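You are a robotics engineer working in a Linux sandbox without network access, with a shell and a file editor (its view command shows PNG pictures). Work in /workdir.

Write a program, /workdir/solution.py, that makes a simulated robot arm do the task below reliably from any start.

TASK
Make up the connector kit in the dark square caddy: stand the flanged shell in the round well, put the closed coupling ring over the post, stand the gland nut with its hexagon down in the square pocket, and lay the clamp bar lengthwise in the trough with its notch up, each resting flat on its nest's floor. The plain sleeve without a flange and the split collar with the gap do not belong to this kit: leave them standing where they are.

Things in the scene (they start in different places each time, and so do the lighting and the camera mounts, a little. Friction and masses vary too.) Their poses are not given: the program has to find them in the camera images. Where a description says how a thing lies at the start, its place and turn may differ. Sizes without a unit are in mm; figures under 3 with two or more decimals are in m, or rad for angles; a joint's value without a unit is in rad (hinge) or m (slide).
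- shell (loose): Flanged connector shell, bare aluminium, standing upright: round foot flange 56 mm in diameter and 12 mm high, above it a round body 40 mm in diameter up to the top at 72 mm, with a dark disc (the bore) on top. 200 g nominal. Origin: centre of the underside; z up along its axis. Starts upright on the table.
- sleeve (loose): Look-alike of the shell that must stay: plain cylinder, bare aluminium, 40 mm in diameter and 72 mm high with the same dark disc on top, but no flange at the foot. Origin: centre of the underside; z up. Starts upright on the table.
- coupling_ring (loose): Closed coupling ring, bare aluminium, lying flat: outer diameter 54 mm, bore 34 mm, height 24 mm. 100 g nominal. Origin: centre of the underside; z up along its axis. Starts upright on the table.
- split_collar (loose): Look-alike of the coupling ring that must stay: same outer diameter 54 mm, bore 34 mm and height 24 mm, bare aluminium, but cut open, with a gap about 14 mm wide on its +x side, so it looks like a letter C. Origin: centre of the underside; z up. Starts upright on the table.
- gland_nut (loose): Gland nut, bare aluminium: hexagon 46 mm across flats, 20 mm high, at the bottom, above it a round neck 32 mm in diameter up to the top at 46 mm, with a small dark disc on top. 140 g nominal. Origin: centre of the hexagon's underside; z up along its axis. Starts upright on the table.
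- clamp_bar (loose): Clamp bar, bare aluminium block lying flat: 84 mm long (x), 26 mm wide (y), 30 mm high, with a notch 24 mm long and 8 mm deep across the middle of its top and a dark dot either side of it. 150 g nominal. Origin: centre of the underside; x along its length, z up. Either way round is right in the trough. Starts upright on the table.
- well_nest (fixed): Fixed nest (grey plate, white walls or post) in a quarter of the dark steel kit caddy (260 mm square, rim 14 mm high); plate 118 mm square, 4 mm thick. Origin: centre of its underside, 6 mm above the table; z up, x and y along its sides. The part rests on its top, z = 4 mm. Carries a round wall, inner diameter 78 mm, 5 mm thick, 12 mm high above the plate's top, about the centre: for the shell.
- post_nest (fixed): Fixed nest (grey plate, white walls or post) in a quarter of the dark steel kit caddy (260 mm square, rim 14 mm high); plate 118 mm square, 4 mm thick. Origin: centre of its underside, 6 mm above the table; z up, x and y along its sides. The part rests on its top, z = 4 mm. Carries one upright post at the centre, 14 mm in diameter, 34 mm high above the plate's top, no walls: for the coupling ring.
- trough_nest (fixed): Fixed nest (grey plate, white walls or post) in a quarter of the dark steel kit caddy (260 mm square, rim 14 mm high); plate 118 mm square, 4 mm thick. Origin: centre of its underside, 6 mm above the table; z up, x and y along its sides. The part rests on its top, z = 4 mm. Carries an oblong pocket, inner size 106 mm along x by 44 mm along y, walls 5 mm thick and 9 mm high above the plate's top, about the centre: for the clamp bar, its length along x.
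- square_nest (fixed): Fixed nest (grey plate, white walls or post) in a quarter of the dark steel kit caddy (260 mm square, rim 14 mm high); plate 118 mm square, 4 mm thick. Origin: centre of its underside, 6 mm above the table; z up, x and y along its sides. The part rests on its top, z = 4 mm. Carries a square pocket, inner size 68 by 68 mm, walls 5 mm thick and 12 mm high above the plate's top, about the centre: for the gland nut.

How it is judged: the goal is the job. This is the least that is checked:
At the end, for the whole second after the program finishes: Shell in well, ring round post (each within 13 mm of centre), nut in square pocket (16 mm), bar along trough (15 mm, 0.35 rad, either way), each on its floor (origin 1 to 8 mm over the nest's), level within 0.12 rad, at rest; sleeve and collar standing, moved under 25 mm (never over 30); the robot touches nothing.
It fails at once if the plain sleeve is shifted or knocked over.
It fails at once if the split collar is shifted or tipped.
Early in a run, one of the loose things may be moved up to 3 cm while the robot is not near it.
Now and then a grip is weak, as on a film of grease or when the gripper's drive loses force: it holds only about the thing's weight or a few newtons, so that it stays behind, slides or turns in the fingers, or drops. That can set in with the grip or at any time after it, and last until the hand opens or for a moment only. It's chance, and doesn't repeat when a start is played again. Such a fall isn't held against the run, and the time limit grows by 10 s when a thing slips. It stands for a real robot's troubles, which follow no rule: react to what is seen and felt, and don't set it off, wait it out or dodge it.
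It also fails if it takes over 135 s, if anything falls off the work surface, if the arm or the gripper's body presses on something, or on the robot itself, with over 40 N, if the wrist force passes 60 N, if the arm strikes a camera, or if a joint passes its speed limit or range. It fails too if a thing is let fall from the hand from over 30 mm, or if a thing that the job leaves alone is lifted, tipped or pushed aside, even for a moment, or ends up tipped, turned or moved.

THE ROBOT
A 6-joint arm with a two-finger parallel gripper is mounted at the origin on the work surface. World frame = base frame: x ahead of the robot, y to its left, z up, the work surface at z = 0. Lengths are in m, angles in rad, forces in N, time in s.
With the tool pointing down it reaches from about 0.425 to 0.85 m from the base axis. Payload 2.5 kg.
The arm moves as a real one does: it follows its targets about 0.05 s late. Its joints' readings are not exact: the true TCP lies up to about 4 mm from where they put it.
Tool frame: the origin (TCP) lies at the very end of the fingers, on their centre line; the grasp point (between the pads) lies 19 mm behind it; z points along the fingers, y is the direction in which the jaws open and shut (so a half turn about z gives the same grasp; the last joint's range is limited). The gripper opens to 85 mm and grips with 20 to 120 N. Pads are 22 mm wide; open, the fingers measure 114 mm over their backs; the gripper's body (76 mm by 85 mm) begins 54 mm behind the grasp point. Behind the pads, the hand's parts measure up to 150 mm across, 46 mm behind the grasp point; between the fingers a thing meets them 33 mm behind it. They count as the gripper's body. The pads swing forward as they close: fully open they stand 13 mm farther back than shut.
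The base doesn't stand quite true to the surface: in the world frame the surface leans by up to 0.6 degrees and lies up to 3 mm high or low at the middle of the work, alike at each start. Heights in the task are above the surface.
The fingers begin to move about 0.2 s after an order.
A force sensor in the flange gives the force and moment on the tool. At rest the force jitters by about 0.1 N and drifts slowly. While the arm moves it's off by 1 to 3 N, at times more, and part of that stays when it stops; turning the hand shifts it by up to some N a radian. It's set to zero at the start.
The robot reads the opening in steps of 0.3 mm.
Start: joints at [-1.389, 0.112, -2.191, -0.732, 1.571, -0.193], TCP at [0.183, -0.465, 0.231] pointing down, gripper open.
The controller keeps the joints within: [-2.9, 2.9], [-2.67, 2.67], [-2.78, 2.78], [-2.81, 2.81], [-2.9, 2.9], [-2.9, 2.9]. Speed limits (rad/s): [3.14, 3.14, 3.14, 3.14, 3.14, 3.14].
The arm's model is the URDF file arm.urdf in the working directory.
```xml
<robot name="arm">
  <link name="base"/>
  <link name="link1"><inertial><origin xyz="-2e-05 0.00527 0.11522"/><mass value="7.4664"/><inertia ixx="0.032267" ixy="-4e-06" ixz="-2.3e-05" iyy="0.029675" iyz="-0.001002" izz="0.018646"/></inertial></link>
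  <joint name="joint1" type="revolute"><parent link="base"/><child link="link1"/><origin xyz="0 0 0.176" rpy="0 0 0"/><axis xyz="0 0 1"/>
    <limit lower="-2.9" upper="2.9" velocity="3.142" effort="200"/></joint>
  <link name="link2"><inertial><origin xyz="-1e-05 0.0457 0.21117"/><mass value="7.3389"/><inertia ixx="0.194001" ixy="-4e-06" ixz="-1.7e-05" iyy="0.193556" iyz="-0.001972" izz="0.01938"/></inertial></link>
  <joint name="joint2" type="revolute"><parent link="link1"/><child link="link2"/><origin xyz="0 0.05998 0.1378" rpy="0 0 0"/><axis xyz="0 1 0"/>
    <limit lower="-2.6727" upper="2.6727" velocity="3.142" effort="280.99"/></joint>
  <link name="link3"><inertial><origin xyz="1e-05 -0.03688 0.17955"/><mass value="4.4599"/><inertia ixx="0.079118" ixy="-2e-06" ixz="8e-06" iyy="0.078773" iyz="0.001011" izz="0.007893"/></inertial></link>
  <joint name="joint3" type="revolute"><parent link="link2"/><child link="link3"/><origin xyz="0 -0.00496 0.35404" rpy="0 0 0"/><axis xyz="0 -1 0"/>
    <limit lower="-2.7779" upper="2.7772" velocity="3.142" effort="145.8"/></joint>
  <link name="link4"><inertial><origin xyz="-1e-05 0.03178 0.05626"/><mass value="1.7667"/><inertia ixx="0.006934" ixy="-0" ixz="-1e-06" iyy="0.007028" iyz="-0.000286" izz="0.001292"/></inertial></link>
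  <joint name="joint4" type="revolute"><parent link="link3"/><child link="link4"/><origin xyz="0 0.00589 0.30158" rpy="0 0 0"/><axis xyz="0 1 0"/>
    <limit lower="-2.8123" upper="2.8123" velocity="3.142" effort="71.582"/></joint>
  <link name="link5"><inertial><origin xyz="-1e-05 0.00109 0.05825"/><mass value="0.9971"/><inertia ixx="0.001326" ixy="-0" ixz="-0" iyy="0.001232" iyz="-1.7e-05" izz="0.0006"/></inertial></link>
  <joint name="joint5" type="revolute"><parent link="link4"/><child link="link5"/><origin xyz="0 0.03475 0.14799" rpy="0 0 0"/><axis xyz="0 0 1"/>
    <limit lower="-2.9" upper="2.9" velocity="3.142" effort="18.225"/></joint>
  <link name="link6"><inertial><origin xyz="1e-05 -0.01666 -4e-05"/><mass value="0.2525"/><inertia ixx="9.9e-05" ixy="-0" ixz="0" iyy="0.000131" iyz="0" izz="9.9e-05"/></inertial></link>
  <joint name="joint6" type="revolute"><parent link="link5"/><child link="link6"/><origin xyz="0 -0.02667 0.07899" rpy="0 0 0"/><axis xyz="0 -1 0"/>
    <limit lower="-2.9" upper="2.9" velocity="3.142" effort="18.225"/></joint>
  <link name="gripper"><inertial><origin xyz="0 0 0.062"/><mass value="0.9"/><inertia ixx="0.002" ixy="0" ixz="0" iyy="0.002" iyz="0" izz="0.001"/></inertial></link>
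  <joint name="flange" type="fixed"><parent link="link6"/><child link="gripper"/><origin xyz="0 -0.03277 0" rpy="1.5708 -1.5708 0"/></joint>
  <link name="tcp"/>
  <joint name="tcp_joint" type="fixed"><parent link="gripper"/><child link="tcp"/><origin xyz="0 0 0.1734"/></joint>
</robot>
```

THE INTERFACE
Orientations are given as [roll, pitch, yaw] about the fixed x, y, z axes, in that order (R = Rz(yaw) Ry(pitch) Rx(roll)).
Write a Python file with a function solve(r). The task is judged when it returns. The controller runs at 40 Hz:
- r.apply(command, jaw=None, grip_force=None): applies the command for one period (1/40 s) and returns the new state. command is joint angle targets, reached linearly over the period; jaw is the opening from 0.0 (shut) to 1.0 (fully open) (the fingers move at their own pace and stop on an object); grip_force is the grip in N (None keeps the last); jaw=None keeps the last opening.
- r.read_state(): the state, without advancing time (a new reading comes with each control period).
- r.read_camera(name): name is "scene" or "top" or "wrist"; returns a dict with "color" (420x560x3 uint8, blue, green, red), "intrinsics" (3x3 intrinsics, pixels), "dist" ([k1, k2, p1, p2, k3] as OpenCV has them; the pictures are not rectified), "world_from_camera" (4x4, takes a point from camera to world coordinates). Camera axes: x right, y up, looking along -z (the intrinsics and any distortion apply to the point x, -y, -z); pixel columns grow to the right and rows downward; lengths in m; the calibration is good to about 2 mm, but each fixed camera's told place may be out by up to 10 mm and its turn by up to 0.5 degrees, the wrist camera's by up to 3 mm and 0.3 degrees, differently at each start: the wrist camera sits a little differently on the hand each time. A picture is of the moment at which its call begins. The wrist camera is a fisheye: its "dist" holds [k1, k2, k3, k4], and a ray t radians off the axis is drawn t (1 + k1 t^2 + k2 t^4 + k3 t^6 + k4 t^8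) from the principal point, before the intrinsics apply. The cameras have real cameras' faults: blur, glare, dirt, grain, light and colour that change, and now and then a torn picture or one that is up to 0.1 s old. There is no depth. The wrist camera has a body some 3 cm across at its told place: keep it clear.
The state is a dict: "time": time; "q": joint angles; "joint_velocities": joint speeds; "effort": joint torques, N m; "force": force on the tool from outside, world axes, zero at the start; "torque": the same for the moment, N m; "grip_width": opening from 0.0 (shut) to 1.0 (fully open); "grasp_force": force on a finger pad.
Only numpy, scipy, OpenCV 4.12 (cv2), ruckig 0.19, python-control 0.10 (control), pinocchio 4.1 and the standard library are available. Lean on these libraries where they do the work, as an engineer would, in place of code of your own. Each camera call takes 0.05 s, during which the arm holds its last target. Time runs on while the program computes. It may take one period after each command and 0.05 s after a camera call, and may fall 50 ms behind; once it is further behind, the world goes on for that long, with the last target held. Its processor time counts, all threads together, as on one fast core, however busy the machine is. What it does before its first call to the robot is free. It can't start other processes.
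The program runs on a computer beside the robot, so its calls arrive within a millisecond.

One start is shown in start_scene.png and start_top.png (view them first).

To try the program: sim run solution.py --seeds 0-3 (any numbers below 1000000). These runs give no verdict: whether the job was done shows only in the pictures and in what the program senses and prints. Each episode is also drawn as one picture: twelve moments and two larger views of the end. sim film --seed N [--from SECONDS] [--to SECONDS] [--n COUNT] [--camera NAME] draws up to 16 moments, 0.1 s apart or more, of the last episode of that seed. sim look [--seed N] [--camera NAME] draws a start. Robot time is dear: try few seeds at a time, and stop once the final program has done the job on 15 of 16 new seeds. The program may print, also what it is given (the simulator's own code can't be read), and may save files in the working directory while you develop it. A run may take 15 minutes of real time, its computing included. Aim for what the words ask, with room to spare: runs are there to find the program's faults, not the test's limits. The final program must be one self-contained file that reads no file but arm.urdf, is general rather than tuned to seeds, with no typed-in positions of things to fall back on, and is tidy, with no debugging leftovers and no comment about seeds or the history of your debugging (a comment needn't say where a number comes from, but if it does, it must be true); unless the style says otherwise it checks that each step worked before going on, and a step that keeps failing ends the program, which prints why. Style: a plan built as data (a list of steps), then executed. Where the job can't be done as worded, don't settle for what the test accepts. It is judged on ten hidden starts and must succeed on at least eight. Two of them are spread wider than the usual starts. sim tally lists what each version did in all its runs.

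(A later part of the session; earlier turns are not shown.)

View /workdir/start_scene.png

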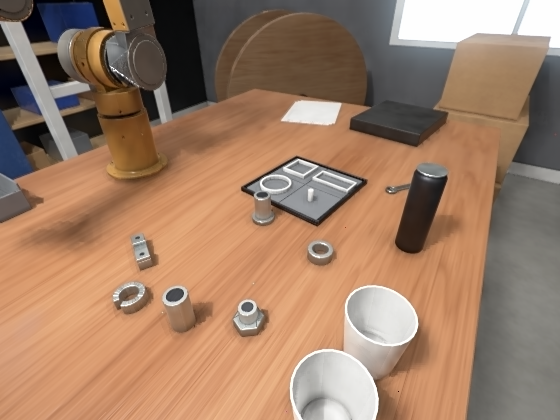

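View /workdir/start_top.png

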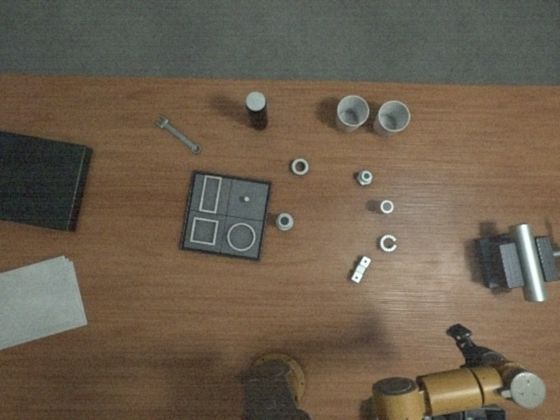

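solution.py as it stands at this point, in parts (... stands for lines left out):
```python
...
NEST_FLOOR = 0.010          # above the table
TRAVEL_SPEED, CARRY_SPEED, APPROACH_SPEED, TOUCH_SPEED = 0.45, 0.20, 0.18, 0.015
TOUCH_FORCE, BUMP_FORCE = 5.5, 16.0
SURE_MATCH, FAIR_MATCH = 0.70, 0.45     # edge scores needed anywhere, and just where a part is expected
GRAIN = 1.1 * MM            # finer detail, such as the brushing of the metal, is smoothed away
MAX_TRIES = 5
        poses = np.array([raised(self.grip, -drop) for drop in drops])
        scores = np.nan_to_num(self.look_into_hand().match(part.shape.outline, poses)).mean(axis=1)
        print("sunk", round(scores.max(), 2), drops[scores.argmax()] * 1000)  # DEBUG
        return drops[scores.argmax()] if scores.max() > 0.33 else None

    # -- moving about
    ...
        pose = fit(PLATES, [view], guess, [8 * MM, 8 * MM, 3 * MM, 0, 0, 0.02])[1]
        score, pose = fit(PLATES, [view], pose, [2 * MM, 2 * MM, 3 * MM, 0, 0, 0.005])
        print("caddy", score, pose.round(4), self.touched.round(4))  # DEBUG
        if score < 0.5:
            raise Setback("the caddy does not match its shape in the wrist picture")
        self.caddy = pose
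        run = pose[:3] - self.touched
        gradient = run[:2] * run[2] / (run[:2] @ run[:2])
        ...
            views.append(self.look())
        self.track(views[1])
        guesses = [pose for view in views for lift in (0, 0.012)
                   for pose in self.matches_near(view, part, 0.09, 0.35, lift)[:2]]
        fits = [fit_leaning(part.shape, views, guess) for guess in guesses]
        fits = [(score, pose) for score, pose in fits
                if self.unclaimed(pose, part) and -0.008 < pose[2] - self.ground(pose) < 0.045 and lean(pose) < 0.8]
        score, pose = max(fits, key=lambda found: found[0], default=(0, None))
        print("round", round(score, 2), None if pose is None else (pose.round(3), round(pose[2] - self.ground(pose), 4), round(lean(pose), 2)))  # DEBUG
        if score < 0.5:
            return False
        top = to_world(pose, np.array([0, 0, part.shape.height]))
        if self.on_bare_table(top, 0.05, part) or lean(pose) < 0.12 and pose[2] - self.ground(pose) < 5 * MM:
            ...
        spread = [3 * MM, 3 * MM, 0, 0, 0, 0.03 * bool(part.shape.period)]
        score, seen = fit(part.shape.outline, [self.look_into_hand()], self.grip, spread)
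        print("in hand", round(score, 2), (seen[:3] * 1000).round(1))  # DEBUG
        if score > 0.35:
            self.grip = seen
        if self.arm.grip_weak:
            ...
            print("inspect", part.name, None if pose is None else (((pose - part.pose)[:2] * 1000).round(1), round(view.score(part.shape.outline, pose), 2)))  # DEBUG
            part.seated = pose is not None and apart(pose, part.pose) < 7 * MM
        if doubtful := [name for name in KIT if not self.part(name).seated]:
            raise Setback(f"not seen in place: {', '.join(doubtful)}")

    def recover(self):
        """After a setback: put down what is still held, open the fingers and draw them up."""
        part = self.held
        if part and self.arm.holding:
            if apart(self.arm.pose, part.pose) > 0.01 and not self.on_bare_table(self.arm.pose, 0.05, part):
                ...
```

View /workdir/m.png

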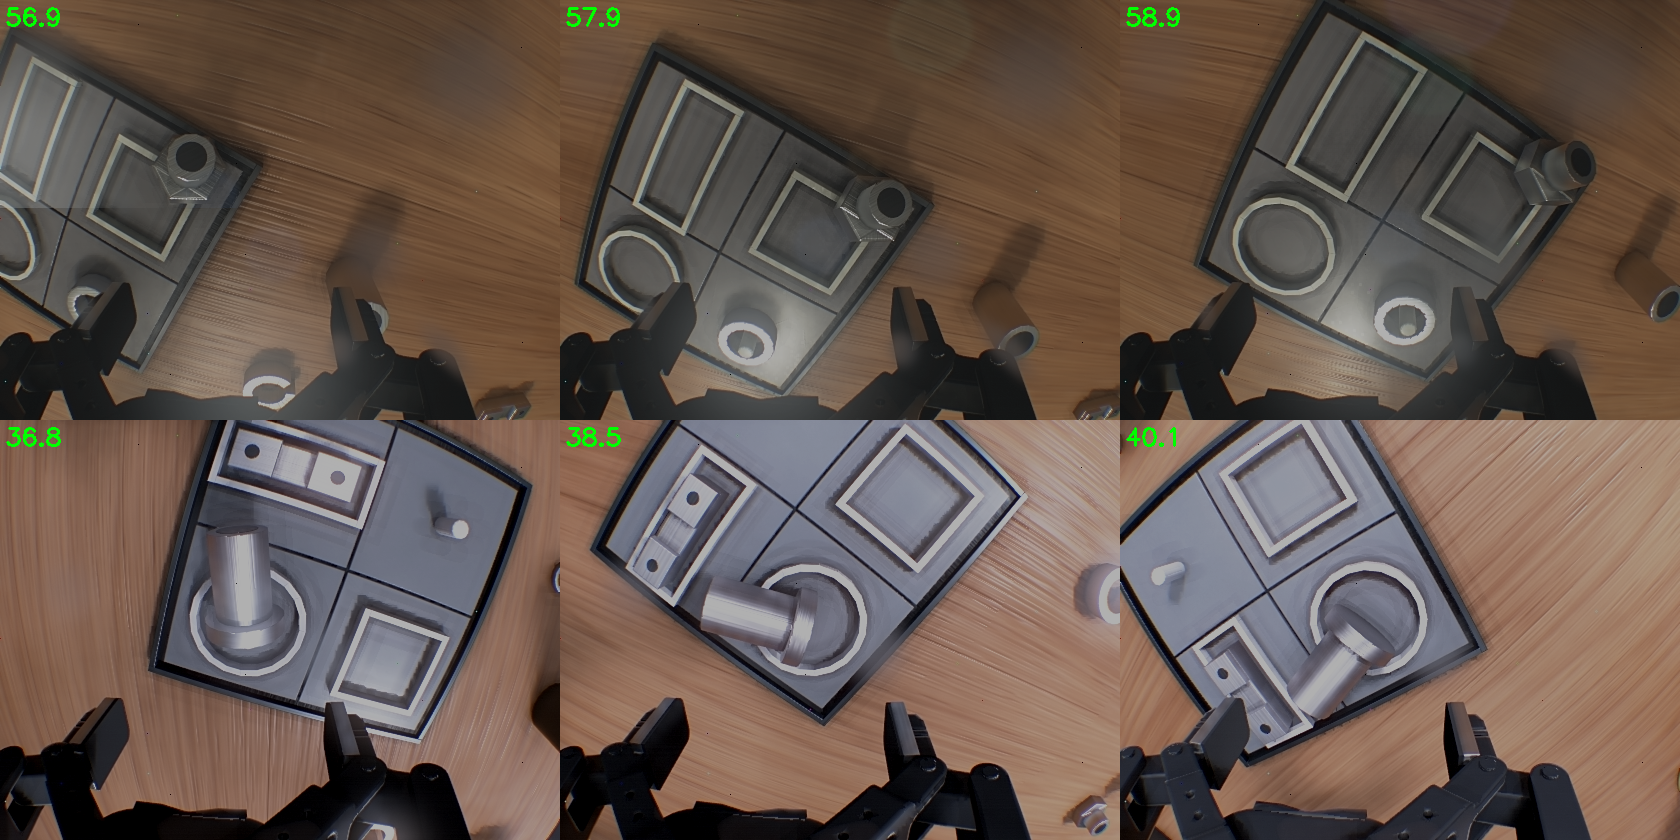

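```bash
cd /workdir; cp solution.py dev/solution_debug.py; cat > dev/edit6.py <<'E'
exec(open('dev/ed.py').read())
rep('''        if score < 0.5:
            return False
''','''        if score < (FAIR_MATCH if part.shape is BAR else FAINT_MATCH):    # a bar on its side half matches
            return False
''')
rep("SURE_MATCH, FAIR_MATCH = 0.70, 0.45     # edge scores needed anywhere, and just where a part is expected","SURE_MATCH, FAIR_MATCH, FAINT_MATCH = 0.70, 0.45, 0.33      # edge scores; less will do where a part is expected")
rep("scores.max() > 0.33","scores.max() > FAINT_MATCH")
rep("if score > 0.35:","if score > FAINT_MATCH:")
rep("0.09, 0.35, lift","0.09, FAINT_MATCH, lift")
rep('''            raise Setback(f"not seen in place: {', '.join(doubtful)}")
''','''            raise Setback(f"not seen in place: {', '.join(doubtful)}")
        for name, handling in KIT.items():
            off = apart(self.part(name).pose, self.nest_pose(handling.nest))
            print(f"{name}: {off / MM:.1f} mm from the centre of the {handling.nest}")
''')
s='\n'.join(l for l in s.split('\n') if '# DEBUG' not in l)
save()
E
python dev/edit6.py; wc solution.py; sed -n 1,520p solution.py
```

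```bash
cd /workdir; sed -n '520,$p' solution.py; awk 'length>120{print FNR": "length}' solution.py
```

```text
 1044  5668 49336 solution.py
"""Make up the connector kit: shell, ring, nut and bar go into their nests in the caddy.

The overhead camera gives a rough map, the wrist camera tells the look-alikes apart and measures,
and the force sensor finds the table and the nests' floors.  The plan is a list of steps; each
step checks its own result and raises Setback if that is wrong.

A pose is (x, y, z, roll, pitch, yaw) with z up; the hand at zero angles points straight down.
"""
from collections import Counter, deque
from dataclasses import dataclass
from itertools import product

import cv2
import numpy as np
import pinocchio as pin
from ruckig import InputParameter, Ruckig, Trajectory
from scipy import ndimage, sparse
from scipy.optimize import linear_sum_assignment
from scipy.sparse.csgraph import dijkstra
from scipy.spatial.transform import Rotation

cv2.setNumThreads(1)

MM = 1e-3
PERIOD = 1 / 40
REACH = (0.43, 0.80)        # distances from the base axis that routes keep within
TURNS = (-2.9, 2.55)        # hand yaws, from radial, that the last joint allows
FULL_OPENING = 0.085
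WIDE_GAP, NARROW_GAP = 0.018, 0.011     # opening beyond the part's width
GRIP_FORCE = 45.0
HOVER = 0.115               # fingertip height that clears every part
SURVEY_HEIGHT = 0.23
NEST_FLOOR = 0.010          # above the table
TRAVEL_SPEED, CARRY_SPEED, APPROACH_SPEED, TOUCH_SPEED = 0.45, 0.20, 0.18, 0.015
TOUCH_FORCE, BUMP_FORCE = 5.5, 16.0
SURE_MATCH, FAIR_MATCH, FAINT_MATCH = 0.70, 0.45, 0.33      # edge scores; less will do where a part is expected
GRAIN = 1.1 * MM            # finer detail, such as the brushing of the metal, is smoothed away
MAX_TRIES = 5


class Setback(Exception):
    """A step did not have the result it should."""


def pose_at(x, y, z=0.0, yaw=0.0):
    return np.array([x, y, z, 0.0, 0.0, yaw])


def raised(pose, dz):
    return pose + [0, 0, dz, 0, 0, 0]


def rotation(pose):
    return Rotation.from_euler("xyz", pose[..., 3:]).as_matrix()


def to_world(pose, points):
    return points @ rotation(pose).T + pose[:3]


def azimuth(point):
    return np.arctan2(point[1], point[0])


def lean(pose):
    return np.arccos(min(1.0, rotation(pose)[2, 2]))


def apart(a, b):
    """Horizontal distance."""
    return np.linalg.norm(a[..., :2] - b[..., :2], axis=-1)


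def wrap(angle, period=2 * np.pi):
    return (angle + period / 2) % period - period / 2


# ------------------------------------------------------------------------------------ shapes
# An outline is an (n, 6) array: points on the edges of a thing's upward faces, each with the
# direction across the edge from its dark side to its bright side.  Sizes are given in mm.

def circle(radius, z, sign=1, x=0.0, step=3.0):
    """A round edge; sign is 1 if it is bright inside and -1 if it is dark inside."""
    a = np.linspace(0, 2 * np.pi, int(2 * np.pi * radius / step), endpoint=False)
    c, s, one = np.cos(a), np.sin(a), np.ones_like(a)
    return np.c_[(x + radius * c) * MM, radius * s * MM, z * MM * one, -sign * c, -sign * s, 0 * one]


def polygon(corners, z, sign=1, step=3.0):
    """A closed edge through corners given anticlockwise."""
    rows = []
    for a, b in zip(corners, np.roll(corners, -1, axis=0)):
        length = np.linalg.norm(b - a)
        n = int(length / step)
        dx, dy = (b - a) / length
        rows += [[*(a + (b - a) * (i + 0.5) / n) * MM, z * MM, -sign * dy, sign * dx, 0] for i in range(n)]
    return np.array(rows)


def rectangle(length, width, z, sign=1, step=3.0):
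    return polygon(np.array([[-1, -1], [1, -1], [1, 1], [-1, 1]]) * [length / 2, width / 2], z, sign, step)


def hexagon(across_flats, z):
    a = np.arange(6) * np.pi / 3
    return polygon(np.c_[np.cos(a), np.sin(a)] * across_flats / np.sqrt(3), z, step=4.0)


def moved(outline, pose):
    return np.c_[to_world(pose, outline[:, :3]), outline[:, 3:] @ rotation(pose).T]


@dataclass(frozen=True, eq=False)
class Shape:
    outline: np.ndarray
    period: float = 0.0     # turn after which the outline repeats; 0 if it is round

    @property
    def height(self):
        return self.outline[:, 2].max()

    @property
    def radius(self):
        return np.linalg.norm(self.outline[:, :2], axis=1).max()


TUBE = Shape(np.r_[circle(20, 72), circle(14, 72, -1)])
FLANGE = circle(28, 12)
RING_RIM = circle(27, 24)
ANNULUS = Shape(np.r_[RING_RIM, circle(17, 24, -1)])
NUT = Shape(np.r_[circle(16, 46), circle(10, 46, -1, step=1.5), hexagon(46, 20)], np.pi / 3)
BAR = Shape(np.r_[rectangle(84, 26, 30), circle(5, 30, -1, 29, 1.5), circle(5, 30, -1, -29, 1.5)], np.pi)
LOOSE_SHAPES = {TUBE: ["shell", "sleeve"], ANNULUS: ["ring", "collar"], NUT: ["nut"], BAR: ["bar"]}

CADDY = Shape(rectangle(238, 238, 10, step=6), np.pi / 2)
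CADDY_RIM = rectangle(260, 260, 14, step=6)
QUARTERS = np.array([[1, 1], [-1, 1], [-1, -1], [1, -1]]) * 0.060
PLATES = np.vstack([moved(rectangle(118, 118, 10, step=10), pose_at(*q)) for q in QUARTERS])
NESTS = {
    "well": np.r_[circle(44, 22, step=6), circle(39, 22, -1, step=6)],
    "post": circle(7, 44),
    "square": np.r_[rectangle(78, 78, 22, step=6), rectangle(68, 68, 22, -1, step=6)],
    "trough": np.r_[rectangle(116, 54, 19, step=6), rectangle(106, 44, 19, -1, step=6)],
}


@dataclass(frozen=True)
class Handling:
    nest: str
    width: float    # between the pads
    tips: float     # fingertip height above the part's underside
    play: float     # how far off its nest's centre the part may end up


KIT = {
    "shell": Handling("well", 0.040, 0.044, 0.010),
    "ring": Handling("post", 0.054, 0.005, 0.010),
    "nut": Handling("square", 0.032, 0.025, 0.011),
    "bar": Handling("trough", 0.026, 0.011, 0.010),
}


@dataclass(eq=False)
class Part:
    shape: Shape
    pose: np.ndarray
    name: str = "part"
    located: bool = True    # seen since it last left the hand
    astray: bool = False    # it may be leaning on something, or not where it is thought to be
    seated: bool = False

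    def body(self):
        """World points on its upper edges."""
        outline = np.r_[self.shape.outline, FLANGE] if self.name == "shell" else self.shape.outline
        return to_world(self.pose, outline[:, :3])


# ------------------------------------------------------------------------------------ vision

class View:
    """A picture with its calibration.  Of three shots the median is kept, which drops torn ones."""

    def __init__(self, robot, camera, distance, hidden=None):
        shots = [robot.read_camera(camera) for _ in range(3)]
        a, b, c = (shot["color"] for shot in shots)
        median = np.maximum(np.minimum(a, b), np.minimum(np.maximum(a, b), c))
        self.K = np.array(shots[1]["intrinsics"], np.float32)
        self.dist = np.array(shots[1]["dist"], np.float32)
        sigma = max(0.6, GRAIN * self.K[0, 0] / distance)
        self.colour = cv2.GaussianBlur(median.astype(np.float32), (0, 0), sigma)
        self.grey = self.colour[..., 0] - 0.35 * self.colour[..., 2]    # metal bright, wood dark
        if hidden is not None:
            self.grey[hidden] = np.nan
        pose = np.array(shots[1]["world_from_camera"])
        self.axes, self.eye = pose[:3, :3] * [1, -1, -1], pose[:3, 3]

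    def rebase(self, pose):
        """Work from now on in the frame of the given pose."""
        turn = rotation(pose)
        self.axes, self.eye = turn.T @ self.axes, turn.T @ (self.eye - pose[:3])

    def pixels(self, points):
        x, y, z = np.moveaxis(((points - self.eye) @ self.axes).astype(np.float32), -1, 0)
        r, k = np.sqrt(x * x + y * y) + 1e-9, self.dist
        if len(k) == 4:
            t = np.arctan2(r, z)
            t2 = t * t
            scale = t * (1 + t2 * (k[0] + t2 * (k[1] + t2 * (k[2] + t2 * k[3])))) / r
        else:
            t2 = (r / z) ** 2
            scale = (1 + t2 * (k[0] + t2 * (k[1] + t2 * k[4]))) / z
        return x * scale * self.K[0, 0] + self.K[0, 2], y * scale * self.K[1, 1] + self.K[1, 2]

    def sample(self, points, image=None):
        """Picture values at an (m, n, 3) array of points; NaN where they are out of sight."""
        image = self.grey if image is None else image
        return cv2.remap(image, *self.pixels(points), cv2.INTER_LINEAR, borderValue=np.nan)

    def pixel_size(self, point):
        return np.linalg.norm(point[:3] - self.eye) / self.K[0, 0]

    def match(self, outline, poses, blur=0.0):
        """Edge evidence (-1 to 1, NaN if unseen) for each point of an outline at each pose."""
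        poses = np.atleast_2d(poses)
        turns = rotation(poses).transpose(0, 2, 1)
        across = max(blur, GRAIN, self.pixel_size(poses[0])) * outline[:, 3:]
        bright, dark = (self.sample((outline[:, :3] + d) @ turns + poses[:, None, :3]) for d in (across, -across))
        return (bright - dark) / np.hypot(bright - dark, 15.0)

    def score(self, outline, pose):
        return np.nan_to_num(self.match(outline, pose)).mean()

    def sees(self, outline, pose):
        return np.isfinite(self.match(outline, pose)).mean() > 0.9

    def search(self, shape, centre, half, res, floor=SURE_MATCH):
        """Places (score, pose), best first, where an upright shape matches on a level patch."""
        pad = int(shape.radius / res) + 2
        grid = level_grid(centre, np.add(half, pad * res), res)
        slopes = {}
        for level in np.unique(shape.outline[:, 2]):
            flat = cv2.GaussianBlur(self.sample(grid + [0, 0, level]), (3, 3), 0.6)
            g = np.nan_to_num(np.dstack([cv2.Sobel(flat, -1, 1, 0), cv2.Sobel(flat, -1, 0, 1)]) / 8)
            slopes[level] = g / np.sqrt(g[..., :1] ** 2 + g[..., 1:] ** 2 + 9.0)
        yaws = np.linspace(0, shape.period, max(1, int(shape.period * shape.radius / (2 * res))), endpoint=False)
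        scores = []
        for yaw in yaws:
            outline, total = moved(shape.outline, pose_at(0, 0, 0, yaw)), 0
            for level, slope in slopes.items():
                edge = outline[np.isclose(outline[:, 2], level)]
                col, row = (np.rint(edge[:, :2] / res).astype(int) + pad).T
                kernel = np.zeros((2 * pad + 1, 2 * pad + 1, 2), np.float32)
                np.add.at(kernel, (row, col), edge[:, 3:5] / len(outline))
                total = total + cv2.matchTemplate(slope, kernel, cv2.TM_CCORR)
            scores.append(total)
        grid, best, turn = grid[pad:-pad, pad:-pad], np.max(scores, axis=0), yaws[np.argmax(scores, axis=0)]
        found = []
        while best.max() > floor:
            i = np.unravel_index(best.argmax(), best.shape)
            found.append((float(best[i]), pose_at(*grid[i], turn[i])))
            best[apart(grid, grid[i]) < 0.03] = 0
        return found

    def clutter(self, centre, half, known):
        """Points that may lie on things other than the table and the known convex point sets."""
        warmth = (self.colour[..., 2] - self.colour[..., 0]) / (self.colour.sum(axis=2) + 30)
        warmth = np.clip(600 * cv2.GaussianBlur(warmth, (0, 0), 0.8), 0, 255).astype(np.uint8)
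        foreign = (warmth < 0.4 * cv2.medianBlur(warmth, 81)).astype(np.uint8)
        for points in known:
            hull = cv2.convexHull(np.c_[self.pixels(points)].astype(np.int32))
            cv2.fillConvexPoly(foreign, hull, 0)
            cv2.polylines(foreign, [hull], True, 0, 12)
        foreign = cv2.morphologyEx(foreign, cv2.MORPH_OPEN, np.ones((7, 7))).astype(np.float32)
        grids = [level_grid([*centre[:2], height], half, 0.012) for height in (0.10, 0.19)]
        return np.vstack([grid[self.sample(grid, foreign) > 0.5] for grid in grids])


def level_grid(centre, half, res):
    nx, ny = (np.broadcast_to(half, 2) / res).astype(int)
    x, y = np.meshgrid(np.arange(-nx, nx + 1), np.arange(-ny, ny + 1))
    return np.dstack([x, y, 0 * x]) * res + np.asarray(centre)[:3]


def fit(outline, views, pose, spread, rounds=8, count=160):
    """Cross-entropy search about a pose for the one that best explains the views: (score, pose)."""
    rng = np.random.default_rng(0)
    mean, cov = np.array(pose, float), np.diag(np.square(spread))
    for i in range(rounds):
        poses = rng.multivariate_normal(mean, cov, count)
        blur = 3 * MM * 0.72 ** i
        score = sum(np.nan_to_num(view.match(outline, poses, blur)).mean(axis=1) for view in views)
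        elite = poses[np.argsort(-score)[:count // 8]]
        mean, cov = elite.mean(axis=0), 0.8 * np.cov(elite.T) + 0.2 * cov
    return np.mean([view.score(outline, mean) for view in views]), mean


def fit_leaning(shape, views, guess):
    """Like fit, for a part that may lean; it is turned about its top face, which is what shows."""
    top = np.array([0, 0, shape.height])
    outline, yaw_spread = shape.outline - [*top, 0, 0, 0], 0.1 * bool(shape.period)
    pose = fit(outline, views, raised(guess, shape.height), [5 * MM, 5 * MM, 6 * MM, 0.2, 0.2, yaw_spread], 10, 240)[1]
    score, pose = fit(outline, views, pose, [2 * MM, 2 * MM, 2 * MM, 0.08, 0.08, yaw_spread / 2])
    return score, np.r_[to_world(pose, -top), pose[3:]]


def kit_evidence(view, part):
    """How much a tube shows a flange, or a ring no gap (about 0 to 1); None if the view can't tell."""
    if part.shape is ANNULUS:
        rim = np.nan_to_num(view.match(RING_RIM, part.pose)[0], nan=1.0)
        return ndimage.uniform_filter1d(rim, 3, mode="wrap").min()
    towards = view.eye - part.pose[:3]
    if np.hypot(*towards[:2]) < 0.2 * towards[2]:
        return None
    near_side = moved(FLANGE, pose_at(0, 0, 0, azimuth(towards)))[FLANGE[:, 0] > 5 * MM]
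    rim = view.match(near_side, part.pose, 1.5 * MM)
    return rim.mean() if np.isfinite(rim).all() else None


def open_hand_mask():
    """The pixels of the wrist picture that the open gripper may cover."""
    mask = np.zeros((420, 560), bool)
    mask[268:, :148] = mask[268:, 320:] = mask[365:] = True
    return mask


# ------------------------------------------------------------------------------------ the arm

class Arm:
    """Moves the hand along paths of poses, watching the wrist force and the grip."""

    def __init__(self, robot):
        self.model = pin.buildModelFromUrdf("arm.urdf")
        self.data = self.model.createData()
        self.tcp = self.model.getFrameId("tcp")
        self.robot = robot
        self.state = robot.read_state()
        self.q = np.array(self.state["q"])
        self.pose = self.measured_pose()
        self.opening = FULL_OPENING
        self.held_width = None
        self.bumps = 0
        self.forces = deque([self.state["force"]], maxlen=16)
        self.pad_forces = deque([0.0], maxlen=3)

    def placement(self, q):
        pin.framesForwardKinematics(self.model, self.data, q)
        return self.data.oMf[self.tcp]

    def measured_pose(self):
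        tcp = self.placement(np.array(self.robot.read_state()["q"]))
        pose = np.r_[tcp.translation, pin.rpy.matrixToRpy(tcp.rotation * [1, -1, -1])]
        pose[5] = azimuth(pose) + wrap(pose[5] - azimuth(pose))
        return pose

    def joints_for(self, pose):
        goal = pin.SE3(pin.rpy.rpyToMatrix(*pose[3:]) * [1, -1, -1], pose[:3])
        q = self.q.copy()
        for _ in range(20):
            error = pin.log6(self.placement(q).actInv(goal)).vector
            if np.abs(error).max() < 1e-6:
                break
            q += np.linalg.solve(pin.computeFrameJacobian(self.model, self.data, q, self.tcp), error)
        inside = np.all(q > self.model.lowerPositionLimit + 0.02) and np.all(q < self.model.upperPositionLimit - 0.02)
        if not inside or np.any(np.abs(q - self.q) > 0.9 * PERIOD * self.model.velocityLimit):
            raise Setback("the joints cannot follow the path")
        return q

    @property
    def width(self):
        return self.state["grip_width"] * FULL_OPENING

    @property
    def grip_weak(self):
        return max(self.pad_forces) < GRIP_FORCE / 3

    @property
    def holding(self):
        return self.held_width is not None and self.width > self.held_width - 4 * MM

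    def tick(self, pose):
        self.q, self.pose = self.joints_for(pose), pose
        self.state = self.robot.apply(self.q, self.opening / FULL_OPENING, GRIP_FORCE)
        self.forces.append(self.state["force"])
        self.pad_forces.append(self.state["grasp_force"])

    def wait(self, seconds):
        for _ in range(round(seconds / PERIOD)):
            self.tick(self.pose)

    def timed(self, poses, speed):
        """One pose per control period along a path, jerk-limited, from rest to rest."""
        path = np.vstack([self.pose, poses])
        weights = np.repeat([1.0, speed / 1.4], 3)      # turning is limited to 1.4 rad/s
        along = np.r_[0, np.cumsum(np.linalg.norm(np.diff(path, axis=0) * weights, axis=1) + 1e-9)]
        request, profile = InputParameter(1), Trajectory(1)
        request.current_position, request.target_position = [0.0], [along[-1]]
        request.max_velocity, request.max_acceleration, request.max_jerk = [speed], [4 * speed], [30 * speed]
        Ruckig(1).calculate(request, profile)
        times = np.minimum(np.arange(PERIOD, profile.duration + PERIOD, PERIOD), profile.duration)
        reached = [profile.at_time(t)[0][0] for t in times]
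        return np.column_stack([np.interp(reached, along, column) for column in path.T])

    def move(self, poses, speed, alarm=None, bump=BUMP_FORCE):
        """Follow a path.  Back away from an unexpected force; brake if alarm() names a trouble."""
        path = self.timed(poses, speed)
        self.forces = deque([self.state["force"]], maxlen=16)
        for i, pose in enumerate(path):
            self.tick(pose)
            if min(np.linalg.norm(self.forces[k] - self.forces[0]) for k in (-1, -2)) > bump:
                for back in path[:i][:-10:-1]:
                    self.tick(back)
                self.bumps += 1
                raise Setback("the hand bumped into something")
            if trouble := alarm and alarm():
                for index in i + np.cumsum(np.linspace(0.9, 0, 10)):
                    self.tick(np.array([np.interp(index, np.arange(len(path)), column) for column in path.T]))
                raise Setback(trouble)

    def lower_to_touch(self, lowest):
        """Creep down; the hand's height at contact, or None if there was none above the lowest."""
        self.wait(0.1)
        rest = np.mean(list(self.forces)[-4:], axis=0)[2]
        while self.pose[2] > lowest and (self.held_width is None or self.holding):
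            self.tick(raised(self.pose, -TOUCH_SPEED * PERIOD))
            if self.state["force"][2] - rest > TOUCH_FORCE:
                height = self.measured_pose()[2]
                self.tick(raised(self.pose, height + 0.3 * MM - self.pose[2]))
                self.wait(0.15)
                return height
        return None

    def set_opening(self, opening):
        """Move the fingers and wait until they are there or have stopped on something."""
        self.opening, self.held_width = min(opening, FULL_OPENING), None
        widths = deque(maxlen=6)
        for i in range(80):
            self.tick(self.pose)
            widths.append(self.width)
            if abs(self.width - self.opening) < 1 * MM or i > 16 and np.ptp(widths) < 0.5 * MM:
                break


def pad_setback(opening):
    """How far the fingertips stand behind the TCP: each swings on a 57.5 mm link."""
    return 0.0572 - np.sqrt(0.0575 ** 2 - (opening / 2 - 0.0055) ** 2)


def hand_boxes(opening):
    """Fingers, knuckles, links, body and camera: centre x, y, half sizes x, y, height above the TCP."""
    return np.array([[0, 0, 0.012, opening / 2 + 0.015, 0.0],
                     [0, 0, 0.020, opening / 2 + 0.033, 0.035],
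                     [0, 0, 0.020, 0.072, 0.080],
                     [0, 0, 0.038, 0.043, 0.070],
                     [0.068, -0.021, 0.036, 0.020, 0.120]])


def hand_clearance(pose, opening, points):
    """Distance from the hand, and the space above it, to the nearest point; negative if inside."""
    local = (points[apart(points, pose) < 0.2] - pose[:3]) @ rotation(pose)
    boxes = hand_boxes(opening)[:, None]
    gaps = np.dstack([np.abs(local[:, :2] - boxes[..., :2]) - boxes[..., 2:4], boxes[..., 4] - local[:, 2]])
    return (np.linalg.norm(np.maximum(gaps, 0), axis=2) + np.minimum(gaps.max(axis=2), 0)).min(initial=1.0)


def room_merit(room):
    """The first 8 mm of room round the hand count most, and more than 25 mm earns nothing."""
    return 3 * min(room, 0.008) + 0.3 * min(room, 0.025)


@dataclass(frozen=True)
class Grasp:
    pose: np.ndarray
    opening: float      # on the way down
    room: float


class FloorPlan:
    """A grid over the table round two points, for finding the cheapest way between them."""
    CELL = 0.01

    def __init__(self, start, goal):
        self.ends = np.array([start[:2], goal[:2]])
        self.grid = level_grid([*self.ends.mean(axis=0), 0], np.ptp(self.ends, axis=0) / 2 + 0.28, self.CELL)
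        radius = np.linalg.norm(self.grid, axis=2)
        self.cost = 1 + 1000 * np.maximum(0, np.maximum(REACH[0] - radius, radius - REACH[1]))

    def cells(self, points):
        col, row = np.rint((points[:, :2] - self.grid[0, 0, :2]) / self.CELL).astype(int).T
        inside = (row >= 0) & (row < self.cost.shape[0]) & (col >= 0) & (col < self.cost.shape[1])
        return (row[inside], col[inside]), inside

    def tallest_within(self, points, radius):
        heights = np.zeros(self.cost.shape, np.float32)
        cells, inside = self.cells(points)
        np.maximum.at(heights, cells, points[inside, 2])
        disc = np.linalg.norm(level_grid([0, 0, 0], radius, self.CELL), axis=2) <= radius
        return cv2.dilate(heights, disc.astype(np.uint8))

    def shun(self, points, distance, weight):
        free = np.ones(self.cost.shape, bool)
        free[self.cells(points)[0]] = False
        if not free.all():
            self.cost += weight * np.maximum(0, 1 - ndimage.distance_transform_edt(free) * self.CELL / distance) ** 2

    def way(self):
        """The cheapest path, smoothed, as (n, 2) points."""
        index = np.arange(self.cost.size).reshape(self.cost.shape)
        inner, cost = index[1:-1, 1:-1].ravel(), self.cost.ravel()
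        steps = [(0, 1), (1, 0), (1, 1), (1, -1)]
        rows = np.tile(inner, len(steps))
        cols = np.concatenate([inner + r * index.shape[1] + c for r, c in steps])
        weights = np.repeat(np.linalg.norm(steps, axis=1), len(inner)) * (cost[rows] + cost[cols])
        start, goal = index[self.cells(self.ends)[0]]
        graph = sparse.csr_matrix((weights, (rows, cols)), shape=(index.size, index.size))
        before = dijkstra(graph, directed=False, indices=goal, return_predecessors=True)[1]
        chain = [start]
        while chain[-1] != goal:
            chain.append(before[chain[-1]])
        path = np.vstack([self.ends[0], self.grid.reshape(-1, 3)[chain[1:-1], :2], self.ends[1]])
        path = np.pad(path, ((8, 8), (0, 0)), "reflect", reflect_type="odd")
```

```text
        path = np.pad(path, ((8, 8), (0, 0)), "reflect", reflect_type="odd")
        return ndimage.gaussian_filter1d(path, 2.0, axis=0)[8:-8]


def along_way(way, start, goal):
    """Poses through the points of a way; height, lean and yaw from radial change evenly."""
    poses = np.linspace(start, goal, len(way))
    poses[:, :2] = way
    radial = azimuth(way.T)
    poses[:, 5] += radial - np.linspace(radial[0], radial[-1], len(way))
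    return poses


# ------------------------------------------------------------------------------------ the job

class Job:
    """What is known about the table, and the actions that the plan's steps name."""
    AREA = (np.array([0.5, 0.0, 0.0]), (0.38, 0.72))    # centre and half sizes of what the arm can serve

    def __init__(self, robot):
        self.robot = robot
        self.open_hand = open_hand_mask()
        self.arm = Arm(robot)
        self.home = self.arm.pose
        self.parts = []
        self.caddy = None
        self.nests = {}                 # name: pose in the caddy's frame
        self.clutter = np.zeros((0, 3))
        self.top_offset = np.zeros(3)   # corrects the overhead camera's told place
        self.slope = np.zeros(3)        # table height = slope . (x, y, 1)
        self.touched = None             # the point of the table that was felt
        self.held = None                # the part in the fingers
        self.grip = None                # its pose in the hand's frame
        self.visits = Counter()

    # -- knowledge

    def part(self, name):
        return next(part for part in self.parts if part.name == name)

    def table(self, point):
        return self.slope @ [point[0], point[1], 1]

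    def in_caddy(self, point, margin=0.0):
        return np.abs((point[..., :3] - self.caddy[:3]) @ rotation(self.caddy))[..., :2].max(axis=-1) < 0.12 + margin

    def ground(self, point):
        return self.table(point) + NEST_FLOOR * self.in_caddy(point)

    def nest_pose(self, name):
        """Pose of a nest's centre at the level of the table."""
        return pose_at(*to_world(self.caddy, self.nests[name][:3]), self.caddy[5] + self.nests[name][5])

    def obstacles(self, but=None):
        fixed = [to_world(self.caddy, CADDY_RIM[:, :3])]
        fixed += [to_world(self.nest_pose(name), outline[:, :3]) for name, outline in NESTS.items()]
        return np.vstack(fixed + [part.body() for part in self.parts if part is not but])

    def look(self):
        self.arm.wait(0.2)
        return View(self.robot, "wrist", self.arm.pose[2] + 0.12, self.open_hand)

    def look_from_top(self):
        view = View(self.robot, "top", 1.2)
        view.eye = view.eye + self.top_offset
        return view

    def look_into_hand(self):
        self.arm.wait(0.2)
        view = View(self.robot, "wrist", 0.16)
        view.rebase(self.arm.measured_pose())
        return view

    def matches_near(self, view, part, distance, floor=SURE_MATCH, lift=0.0):
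        """Upright poses, best first, at which the part seems to stand near its last place."""
        centre = np.r_[part.pose[:2], self.ground(part.pose) + lift]
        found = view.search(part.shape, centre, distance, max(1.5 * MM, 0.75 * view.pixel_size(centre)), floor)
        return [pose for _, pose in found if self.unclaimed(pose, part)]

    def unclaimed(self, pose, part):
        return all(apart(pose, other.pose) > 0.035 for other in self.parts if other is not part)

    def measure(self, view, part, distance=0.05, floor=SURE_MATCH):
        """The pose of a part that stands upright near its last place, or None."""
        for pose in self.matches_near(view, part, distance, floor):
            pose[2] = self.ground(pose)
            return fit(part.shape.outline, [view], pose, [2 * MM, 2 * MM, 0, 0, 0, 0.04 * bool(part.shape.period)])[1]
        return None

    def track(self, view, tolerance=0.0):
        """Update the standing parts in view that are off by the tolerance; returns those seen."""
        seen = []
        for part in self.parts:
            if not (part is self.held or part.seated or part.astray) and view.sees(part.shape.outline, part.pose):
                pose = self.measure(view, part)
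                if pose is not None:
                    seen.append(part)
                    if apart(pose, part.pose) >= tolerance:
                        part.pose = pose
        return seen

    def track_from_top(self):
        self.track(self.look_from_top(), 8 * MM)

    def in_nest(self, part):
        handling = KIT[part.name]
        nest = self.nest_pose(handling.nest)
        askew = part.shape is BAR and abs(wrap(part.pose[5] - nest[5], np.pi)) > 0.2
        return apart(part.pose, nest) < handling.play and lean(part.pose) < 0.05 and not askew

    def sunk_in_hand(self, part):
        """How far the part has slid down the pads since it was gripped; None if it has turned."""
        drops = np.arange(-5, 35, 0.5) * MM
        poses = np.array([raised(self.grip, -drop) for drop in drops])
        scores = np.nan_to_num(self.look_into_hand().match(part.shape.outline, poses)).mean(axis=1)
        return drops[scores.argmax()] if scores.max() > FAINT_MATCH else None

    # -- moving about

    def rise(self):
        hover = self.table(self.arm.pose) + HOVER
        if self.arm.pose[2] < hover - 0.01:
            self.arm.move(np.r_[self.arm.pose[:2], hover, self.arm.pose[3:]], APPROACH_SPEED, bump=np.inf)

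    def travel(self, goal):
        """Take the empty hand up, over the parts and round the clutter to a pose, and open it."""
        self.rise()
        self.arm.opening = FULL_OPENING
        plan = FloorPlan(self.arm.pose, goal)
        plan.shun(self.clutter, 0.14, 50)
        self.arm.move(along_way(plan.way(), self.arm.pose, goal), TRAVEL_SPEED)
        self.arm.set_opening(FULL_OPENING)

    def free_spot(self, near, but=None):
        """A place on the bare table, near a point and well away from everything."""
        plan = FloorPlan(near, near)
        plan.cost += apart(plan.grid, near) / 0.05
        plan.shun(self.obstacles(but), 0.12, 200)
        plan.shun(self.clutter, 0.2, 200)
        plan.cost[apart(plan.grid, self.caddy) < 0.2] = np.inf
        spot = plan.grid.reshape(-1, 3)[plan.cost.argmin()]
        return pose_at(*spot[:2], self.table(spot), azimuth(spot))

    def on_bare_table(self, point, margin, but):
        return apart(self.obstacles(but), point).min() > margin and not self.in_caddy(point)

    def view_pose(self, point, height, turn=0.0):
        radius = np.clip(np.hypot(*point[:2]), REACH[0], 0.66)
        direction = azimuth(point)
        return pose_at(radius * np.cos(direction), radius * np.sin(direction), height, direction + turn)

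    def fresh_turn(self, subject):
        """Each further look at a thing is from another side, in case glare spoilt the last."""
        self.visits[subject] += 1
        return (0.0, 0.9, -0.9)[(self.visits[subject] - 1) % 3]

    def clutter_merit(self, poses, opening):
        """The clutter's shape is only roughly known, so it counts for less than the parts do."""
        return 0.4 * min(0.03, *(hand_clearance(pose, opening, self.clutter) for pose in poses))

    def hand_yaws(self, point, axis=None):
        """Hand yaws possible at a point: any, or those along an axis."""
        radial = azimuth(point)
        turns = np.arange(-15, 16) / 6 if axis is None else wrap(axis - radial + np.array([0, np.pi]))
        return radial + turns[(turns >= TURNS[0]) & (turns <= TURNS[1])]

    def best_grasp(self, part):
        """The grasp down the part's axis that best combines room for the hand with a good hold."""
        handling, obstacles = KIT[part.name], self.obstacles(but=part)
        yaws = self.hand_yaws(part.pose, part.pose[5] if part.shape is BAR else None)
        shifts = np.array([0, 12, -12, 24, -24]) * MM if part.shape is BAR else [0]
        lifts = np.array([0, 4, 8]) * MM if part.astray else [0]
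        setback = pad_setback(handling.width)
        options = []
        for yaw, shift, lift, gap in product(yaws, shifts, lifts, (WIDE_GAP, NARROW_GAP)):
            turn = rotation(part.pose) @ rotation(pose_at(0, 0, 0, yaw - part.pose[5]))
            pose = np.r_[to_world(part.pose, np.array([shift, 0, handling.tips + lift - setback])), pin.rpy.matrixToRpy(turn)]
            pose[5] = yaw + wrap(pose[5] - yaw)
            opening = handling.width + gap
            lowest_tip = pose[2] + setback - np.abs(turn[2, :2]) @ [0.011, opening / 2 + 0.008]
            scrape = max(0.0, self.ground(pose) + 2 * MM - lowest_tip)
            room = hand_clearance(pose, opening, obstacles)
            effort = 0.002 * abs(yaw - azimuth(pose)) + 0.001 * abs(yaw - self.arm.pose[5])
            compromise = 0.45 * abs(shift) + 0.6 * lift + 0.8 * (WIDE_GAP - gap) + 10 * scrape
            options.append((room_merit(room) + self.clutter_merit([pose], opening) - effort - compromise,
                            Grasp(pose, opening, room)))
        return max(options, key=lambda option: option[0])[1]

    def carry_path(self, part, goal, axis=None):
        """Hand poses that take the held part low, round what stands about, to just above a goal."""
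        handling, start, obstacles = KIT[part.name], self.arm.pose, self.obstacles(but=part)
        others = [other for other in self.parts if other is not part]
        hang = part.shape.height - pad_setback(handling.width)  # of the part about to slip out
        plan = FloorPlan(start, goal)
        lowest = self.table(start) + hang + 0.012
        load = max(part.shape.radius + abs(self.grip[0]), np.hypot(0.012, handling.width / 2 + 0.015))
        height = np.maximum(lowest, plan.tallest_within(obstacles, load + 0.012) + hang + 0.002)
        for x, y, half_x, half_y, bottom in hand_boxes(handling.width)[1:]:
            reach = np.hypot(abs(x) + half_x, abs(y) + half_y) + 0.012
            height = np.maximum(height, plan.tallest_within(obstacles, reach) + 0.008 - bottom)
        plan.cost += 100 * (height - lowest) + 3 * self.in_caddy(plan.grid, 0.03)
        plan.shun(self.clutter, 0.16, 40)
        for other in others:
            plan.shun(other.body(), 0.12, 4 if other.name in KIT else 16)
        way = plan.way()
        heights = ndimage.maximum_filter1d(height[plan.cells(way)[0]], 9, mode="nearest")
        heights = ndimage.gaussian_filter1d(heights, 2.0, mode="nearest")
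        heights += 0.02 * self.arm.bumps    # a bump shows that something stands higher than mapped
        bodies = np.vstack([other.body() for other in others])

        def path_to(yaw):
            end = pose_at(0, 0, 0, yaw)
            poses = along_way(way, pose_at(0, 0, 0, start[5]), end)
            poses[:, :2] -= np.linspace([0, 0], to_world(end, self.grip[:3])[:2], len(way))
            poses[:, 2] = heights
            return poses

        def merit(poses):
            down = np.r_[poses[-1, :2], self.ground(goal) - self.grip[2], poses[-1, 3:]]
            effort = 0.002 * abs(down[5] - azimuth(goal)) + 0.001 * abs(down[5] - start[5])
            poses, opening = [*poses[::5], down], handling.width + NARROW_GAP
            room = min(hand_clearance(pose, opening, bodies) for pose in poses)
            return room_merit(room) + self.clutter_merit(poses, opening) - effort

        return max(map(path_to, self.hand_yaws(goal, axis)), key=merit)

    # -- survey steps

    def map_table(self):
        """Find the caddy, its nests, the six parts and the clutter in the overhead picture."""
        retries = self.visits["table"]
        self.visits["table"] += 1
        if retries:     # the arm may have hidden something
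            self.travel(self.view_pose(self.home[:2] * [1, (-1) ** retries], SURVEY_HEIGHT))
        self.top_offset = np.zeros(3)
        top = self.look_from_top()
        self.find_caddy(top)
        self.find_parts(top)
        known = [part.body() for part in self.parts] + [to_world(self.caddy, CADDY_RIM[:, :3])]
        self.clutter = top.clutter(self.AREA[0], (0.45, 0.8), known)

    def find_caddy(self, view):
        caddies = view.search(CADDY, *self.AREA, 4 * MM, floor=0.65)
        if not caddies:
            raise Setback("the caddy is not in the overhead picture")
        self.caddy = fit(PLATES, [view], caddies[0][1], [3 * MM, 3 * MM, 0, 0, 0, 0.02])[1]
        places = [[pose_at(*quarter, 0, yaw) for yaw in (0, np.pi / 2)] for quarter in QUARTERS]
        scores = np.array([[[view.score(moved(outline, place), self.caddy) for place in pair] for pair in places]
                           for outline in NESTS.values()])
        nests, quarters = linear_sum_assignment(scores.max(axis=2), maximize=True)
        if np.sort(scores.max(axis=2)[nests, quarters])[1] < 0.4:     # three nests settle the fourth
            raise Setback("the nests cannot be told apart")
        self.nests = {name: places[q][scores[n, q].argmax()] for name, n, q in zip(NESTS, nests, quarters)}

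    def find_parts(self, view):
        matches = [(score, shape, pose) for shape in LOOSE_SHAPES
                   for score, pose in view.search(shape, *self.AREA, 2.5 * MM, floor=0.55)]
        self.parts = []
        for _, shape, pose in sorted(matches, key=lambda match: -match[0]):
            wanted = sum(part.shape is shape for part in self.parts) < len(LOOSE_SHAPES[shape])
            if wanted and not self.in_caddy(pose, 0.02) and all(apart(pose, part.pose) > 0.045 for part in self.parts):
                self.parts.append(Part(shape, pose))
        if len(self.parts) < 6:
            raise Setback(f"only {len(self.parts)} of the six parts were found")

    def identify_parts(self):
        """See every part with the wrist camera and tell the kit's parts from their look-alikes."""
        rough = {part: part.pose[:3] for part in self.parts}
        groups = {shape: [part for part in self.parts if part.shape is shape] for shape in LOOSE_SHAPES}
        evidence = {}

        def unsettled():
            unseen = [part for part in self.parts if part not in evidence]
            return unseen or [part for pair in groups.values() if len(pair) == 2 for part in pair
                              if abs(evidence[pair[0]] - evidence[pair[1]]) < 0.35]

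        while parts := unsettled():
            target = min(parts, key=lambda part: (self.visits[part], apart(part.pose, self.arm.pose)))
            if self.visits[target] == 3:
                raise Setback("a part cannot be made out with the wrist camera")
            self.travel(self.view_pose(target.pose, SURVEY_HEIGHT, self.fresh_turn(target)))
            view = self.look()
            for part in self.track(view):
                value = kit_evidence(view, part) if len(groups[part.shape]) == 2 else 1.0
                if value is not None:
                    evidence[part] = max(value, evidence.get(part, -1.0))
        for shape, group in groups.items():
            for part, name in zip(sorted(group, key=evidence.get, reverse=True), LOOSE_SHAPES[shape]):
                part.name = name
        self.top_offset = np.median([part.pose[:3] - rough[part] for part in self.parts], axis=0)

    def touch_table(self):
        """Feel the table's height with the shut fingers at a free spot among the parts."""
        self.track_from_top()
        spot = self.free_spot(np.mean([self.part(name).pose for name in KIT], axis=0))
        self.travel(raised(spot, HOVER))
        self.track(self.look())
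        self.arm.set_opening(0.0)
        low = raised(spot, 0.016)
        if hand_clearance(low, 0.0, self.obstacles()) < 0.01:
            raise Setback("the spot to touch is not free")
        self.arm.move(low, APPROACH_SPEED)
        height = self.arm.lower_to_touch(-0.015)
        if height is None:
            raise Setback("the table was not felt")
        self.touched = np.r_[spot[:2], height]

    def measure_caddy(self):
        """Measure the caddy with the wrist camera; its height and the touch give the table's lean."""
        self.travel(self.view_pose(self.caddy, SURVEY_HEIGHT, self.fresh_turn("caddy")))
        view = self.look()
        guess = pose_at(*self.caddy[:2] + self.top_offset[:2], self.touched[2], self.caddy[5])
        pose = fit(PLATES, [view], guess, [8 * MM, 8 * MM, 3 * MM, 0, 0, 0.02])[1]
        score, pose = fit(PLATES, [view], pose, [2 * MM, 2 * MM, 3 * MM, 0, 0, 0.005])
        if score < 0.5:
            raise Setback("the caddy does not match its shape in the wrist picture")
        self.caddy = pose
        run = pose[:3] - self.touched
        gradient = run[:2] * run[2] / (run[:2] @ run[:2])
        self.slope = np.r_[gradient, self.touched[2] - gradient @ self.touched[:2]]
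        for part in self.parts:
            part.pose[2] = self.table(part.pose)

    # -- steps for one part

    def locate(self, part):
        """Measure the part and its neighbours afresh, since any of them may have been moved."""
        self.track_from_top()
        if not part.astray:
            pose = self.best_grasp(part).pose
            self.travel(pose_at(*pose[:2], self.table(pose) + HOVER, pose[5]))
            part.astray = part not in self.track(self.look())
        if part.astray and not self.search_round(part):
            self.search_from_top(part)
            if not self.search_round(part):
                raise Setback("the part is not to be found standing; it may have tipped over")
        self.track_from_top()
        part.located, part.seated = True, self.in_nest(part)

    def search_round(self, part):
        """Find a fallen part, which may lean on a wall, in wrist pictures from three places.

        The hand keeps its yaw, so that the camera's mounting error is the same in all three.
        """
        middle, views = self.view_pose(part.pose, 0.15), []
        for offset in ([0, -0.09, 0], [0.03, 0, 0], [0, 0.09, 0]):
            self.travel(np.r_[to_world(middle, np.array(offset)), middle[3:]])
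            views.append(self.look())
        self.track(views[1])
        guesses = [pose for view in views for lift in (0, 0.012)
                   for pose in self.matches_near(view, part, 0.09, FAINT_MATCH, lift)[:2]]
        fits = [fit_leaning(part.shape, views, guess) for guess in guesses]
        fits = [(score, pose) for score, pose in fits
                if self.unclaimed(pose, part) and -0.008 < pose[2] - self.ground(pose) < 0.045 and lean(pose) < 0.8]
        score, pose = max(fits, key=lambda found: found[0], default=(0, None))
        if score < (FAIR_MATCH if part.shape is BAR else FAINT_MATCH):    # a bar on its side half matches
            return False
        top = to_world(pose, np.array([0, 0, part.shape.height]))
        if self.on_bare_table(top, 0.05, part) or lean(pose) < 0.12 and pose[2] - self.ground(pose) < 5 * MM:
            pose = pose_at(*top[:2], self.ground(top), pose[5])
        part.pose = pose
        return True

    def search_from_top(self, part):
        """Swing the arm aside and look for the part far round its last place."""
        aside = azimuth(part.pose) - np.copysign(0.7, azimuth(part.pose))
        self.travel(self.view_pose([0.5 * np.cos(aside), 0.5 * np.sin(aside)], SURVEY_HEIGHT))
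        for pose in self.matches_near(self.look_from_top(), part, 0.3)[:1]:
            part.pose = pose

    def grasp(self, part):
        grasp = self.best_grasp(part)
        pose, width = grasp.pose, KIT[part.name].width
        if grasp.room < 1 * MM:
            raise Setback("there is no room for the fingers")
        near = np.r_[to_world(pose, np.array([0, 0, 0.03])), pose[3:]]
        self.arm.opening = grasp.opening
        self.arm.move(np.r_[near[:2], self.arm.pose[2], near[3:]], APPROACH_SPEED)
        self.arm.set_opening(grasp.opening)
        if part.astray:
            self.arm.move(near, APPROACH_SPEED)
        self.arm.move(pose, 2 * TOUCH_SPEED if part.astray else APPROACH_SPEED)
        self.arm.set_opening(0.0)
        if abs(self.arm.width - width) > 4 * MM:
            raise Setback(f"the fingers stopped {self.arm.width / MM:.0f} mm apart")
        self.arm.held_width, self.held = self.arm.width, part
        self.grip = pose_at(*(part.pose[:3] - pose[:3]) @ rotation(pose), part.pose[5] - pose[5])
        spread = [3 * MM, 3 * MM, 0, 0, 0, 0.03 * bool(part.shape.period)]
        score, seen = fit(part.shape.outline, [self.look_into_hand()], self.grip, spread)
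        if score > FAINT_MATCH:
            self.grip = seen
        if self.arm.grip_weak:
            raise Setback("the grip is weak")

    def lift(self, part):
        """Lift a little and see that the part has come along."""
        self.arm.move(raised(self.arm.pose, 0.012), APPROACH_SPEED)
        sunk = self.sunk_in_hand(part)
        if self.arm.grip_weak or not self.arm.holding:
            raise Setback("the grip is weak")
        if sunk is not None and sunk > 3 * MM:
            raise Setback("the part slid in the fingers")

    def carry(self, part):
        def alarm():
            if not self.arm.holding:
                return "the part slipped out of the fingers"
            if self.arm.grip_weak and self.on_bare_table(self.arm.pose, 0.08, part):
                return "the grip has gone weak"
            return None

        nest = self.nest_pose(KIT[part.name].nest)
        path = self.carry_path(part, nest, nest[5] - self.grip[5] if part.shape is BAR else None)
        self.arm.move(path[0], APPROACH_SPEED, alarm)
        self.arm.move(path[1:], CARRY_SPEED, alarm)

    def seat(self, part):
        """Lower the part until it is felt to stand on its nest's floor."""
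        expected = self.ground(self.arm.pose) - self.grip[2]
        height = self.arm.lower_to_touch(expected - 7 * MM)
        if not self.arm.holding:
            raise Setback("the part slipped out of the fingers")
        if height is not None and height - expected > 5.5 * MM:
            sunk = self.sunk_in_hand(part)
            if sunk is None or height - expected - sunk > 5.5 * MM:
                raise Setback("the part stopped above its nest's floor")

    def release(self, part):
        hand = self.arm.pose
        part.pose = pose_at(*hand[:2], self.ground(hand), hand[5] + self.grip[5])
        part.astray = not self.on_bare_table(hand, 0.045, part)
        part.located, self.held = False, None
        self.arm.set_opening(KIT[part.name].width + NARROW_GAP)
        self.rise()

    def verify(self, part):
        self.arm.set_opening(FULL_OPENING)
        view = self.look()
        pose = self.measure(view, part, 0.02, FAIR_MATCH)
        if pose is None:
            raise Setback("the part is not seen standing in its nest")
        part.pose = pose
        if not self.in_nest(part):
            raise Setback("the part is off its nest's centre")
        part.located = part.seated = True

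    def inspect(self):
        """See from above the caddy that nothing has been knocked out of its nest since."""
        self.travel(self.view_pose(self.caddy, SURVEY_HEIGHT, self.fresh_turn("kit")))
        view = self.look()
        for part in map(self.part, KIT):
            pose = self.measure(view, part, 0.02, FAIR_MATCH)
            part.seated = pose is not None and apart(pose, part.pose) < 7 * MM
        if doubtful := [name for name in KIT if not self.part(name).seated]:
            raise Setback(f"not seen in place: {', '.join(doubtful)}")
        for name, handling in KIT.items():
            off = apart(self.part(name).pose, self.nest_pose(handling.nest))
            print(f"{name}: {off / MM:.1f} mm from the centre of the {handling.nest}")

    def recover(self):
        """After a setback: put down what is still held, open the fingers and draw them up."""
        part = self.held
        if part and self.arm.holding:
            if apart(self.arm.pose, part.pose) > 0.01 and not self.on_bare_table(self.arm.pose, 0.05, part):
                path = self.carry_path(part, self.free_spot(self.arm.pose, but=part))
                self.arm.move(path[0], APPROACH_SPEED)
                self.arm.move(path[1:], CARRY_SPEED)
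            self.arm.lower_to_touch(self.ground(self.arm.pose) - self.grip[2] - 2 * MM)
        if part:
            self.release(part)
        elif self.arm.opening == 0 and self.arm.width > 0.01:
            self.arm.set_opening(self.arm.width + NARROW_GAP)
        self.rise()


# ------------------------------------------------------------------------------------ the plan

@dataclass(frozen=True)
class Step:
    action: str             # a method of Job
    part: str = None
    replan: bool = False    # after a setback, make a new plan rather than repeat the step


def survey_plan(job):
    return [Step("map_table"), Step("identify_parts", replan=True), Step("touch_table"), Step("measure_caddy")]


def assembly_plan(job):
    """A part that was let go of comes first and hemmed-in ones last; else the nearest the caddy."""
    loose = [part for part in map(job.part, KIT) if not part.seated]
    loose.sort(key=lambda part: (part.located, job.best_grasp(part).room < 8 * MM, apart(part.pose, job.caddy)))
    actions = ["locate", "grasp", "lift", "carry", "seat", "release", "verify"]
    return [Step(action, part.name, replan=True) for part in loose for action in actions] + [Step("inspect", replan=True)]


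def execute(job, make_plan):
    """Build a plan and run its steps in order; False if something keeps failing."""
    plan, failures = deque(make_plan(job)), Counter()
    while plan:
        step = plan[0]
        subject = [job.part(step.part)] if step.part else []
        try:
            if not any(part.seated for part in subject):    # a dropped part may land in its nest
                getattr(job, step.action)(*subject)
            plan.popleft()
        except Setback as setback:
            print(f"{step.action} {step.part or ''}".strip() + f": {setback}")
            failures[step.part] += 1
            job.recover()
            if failures[step.part] == MAX_TRIES:
                print(f"Stopped after {MAX_TRIES} failed tries.")
                return False
            if step.replan:
                plan = deque(make_plan(job))
    return True


def solve(r):
    job = Job(r)
    try:
        if execute(job, survey_plan) and execute(job, assembly_plan):
            print("The kit is made up.")
    except Setback as setback:
        print(f"Stopped, as recovering from that failed too: {setback}")
696: 126
1013: 122
```

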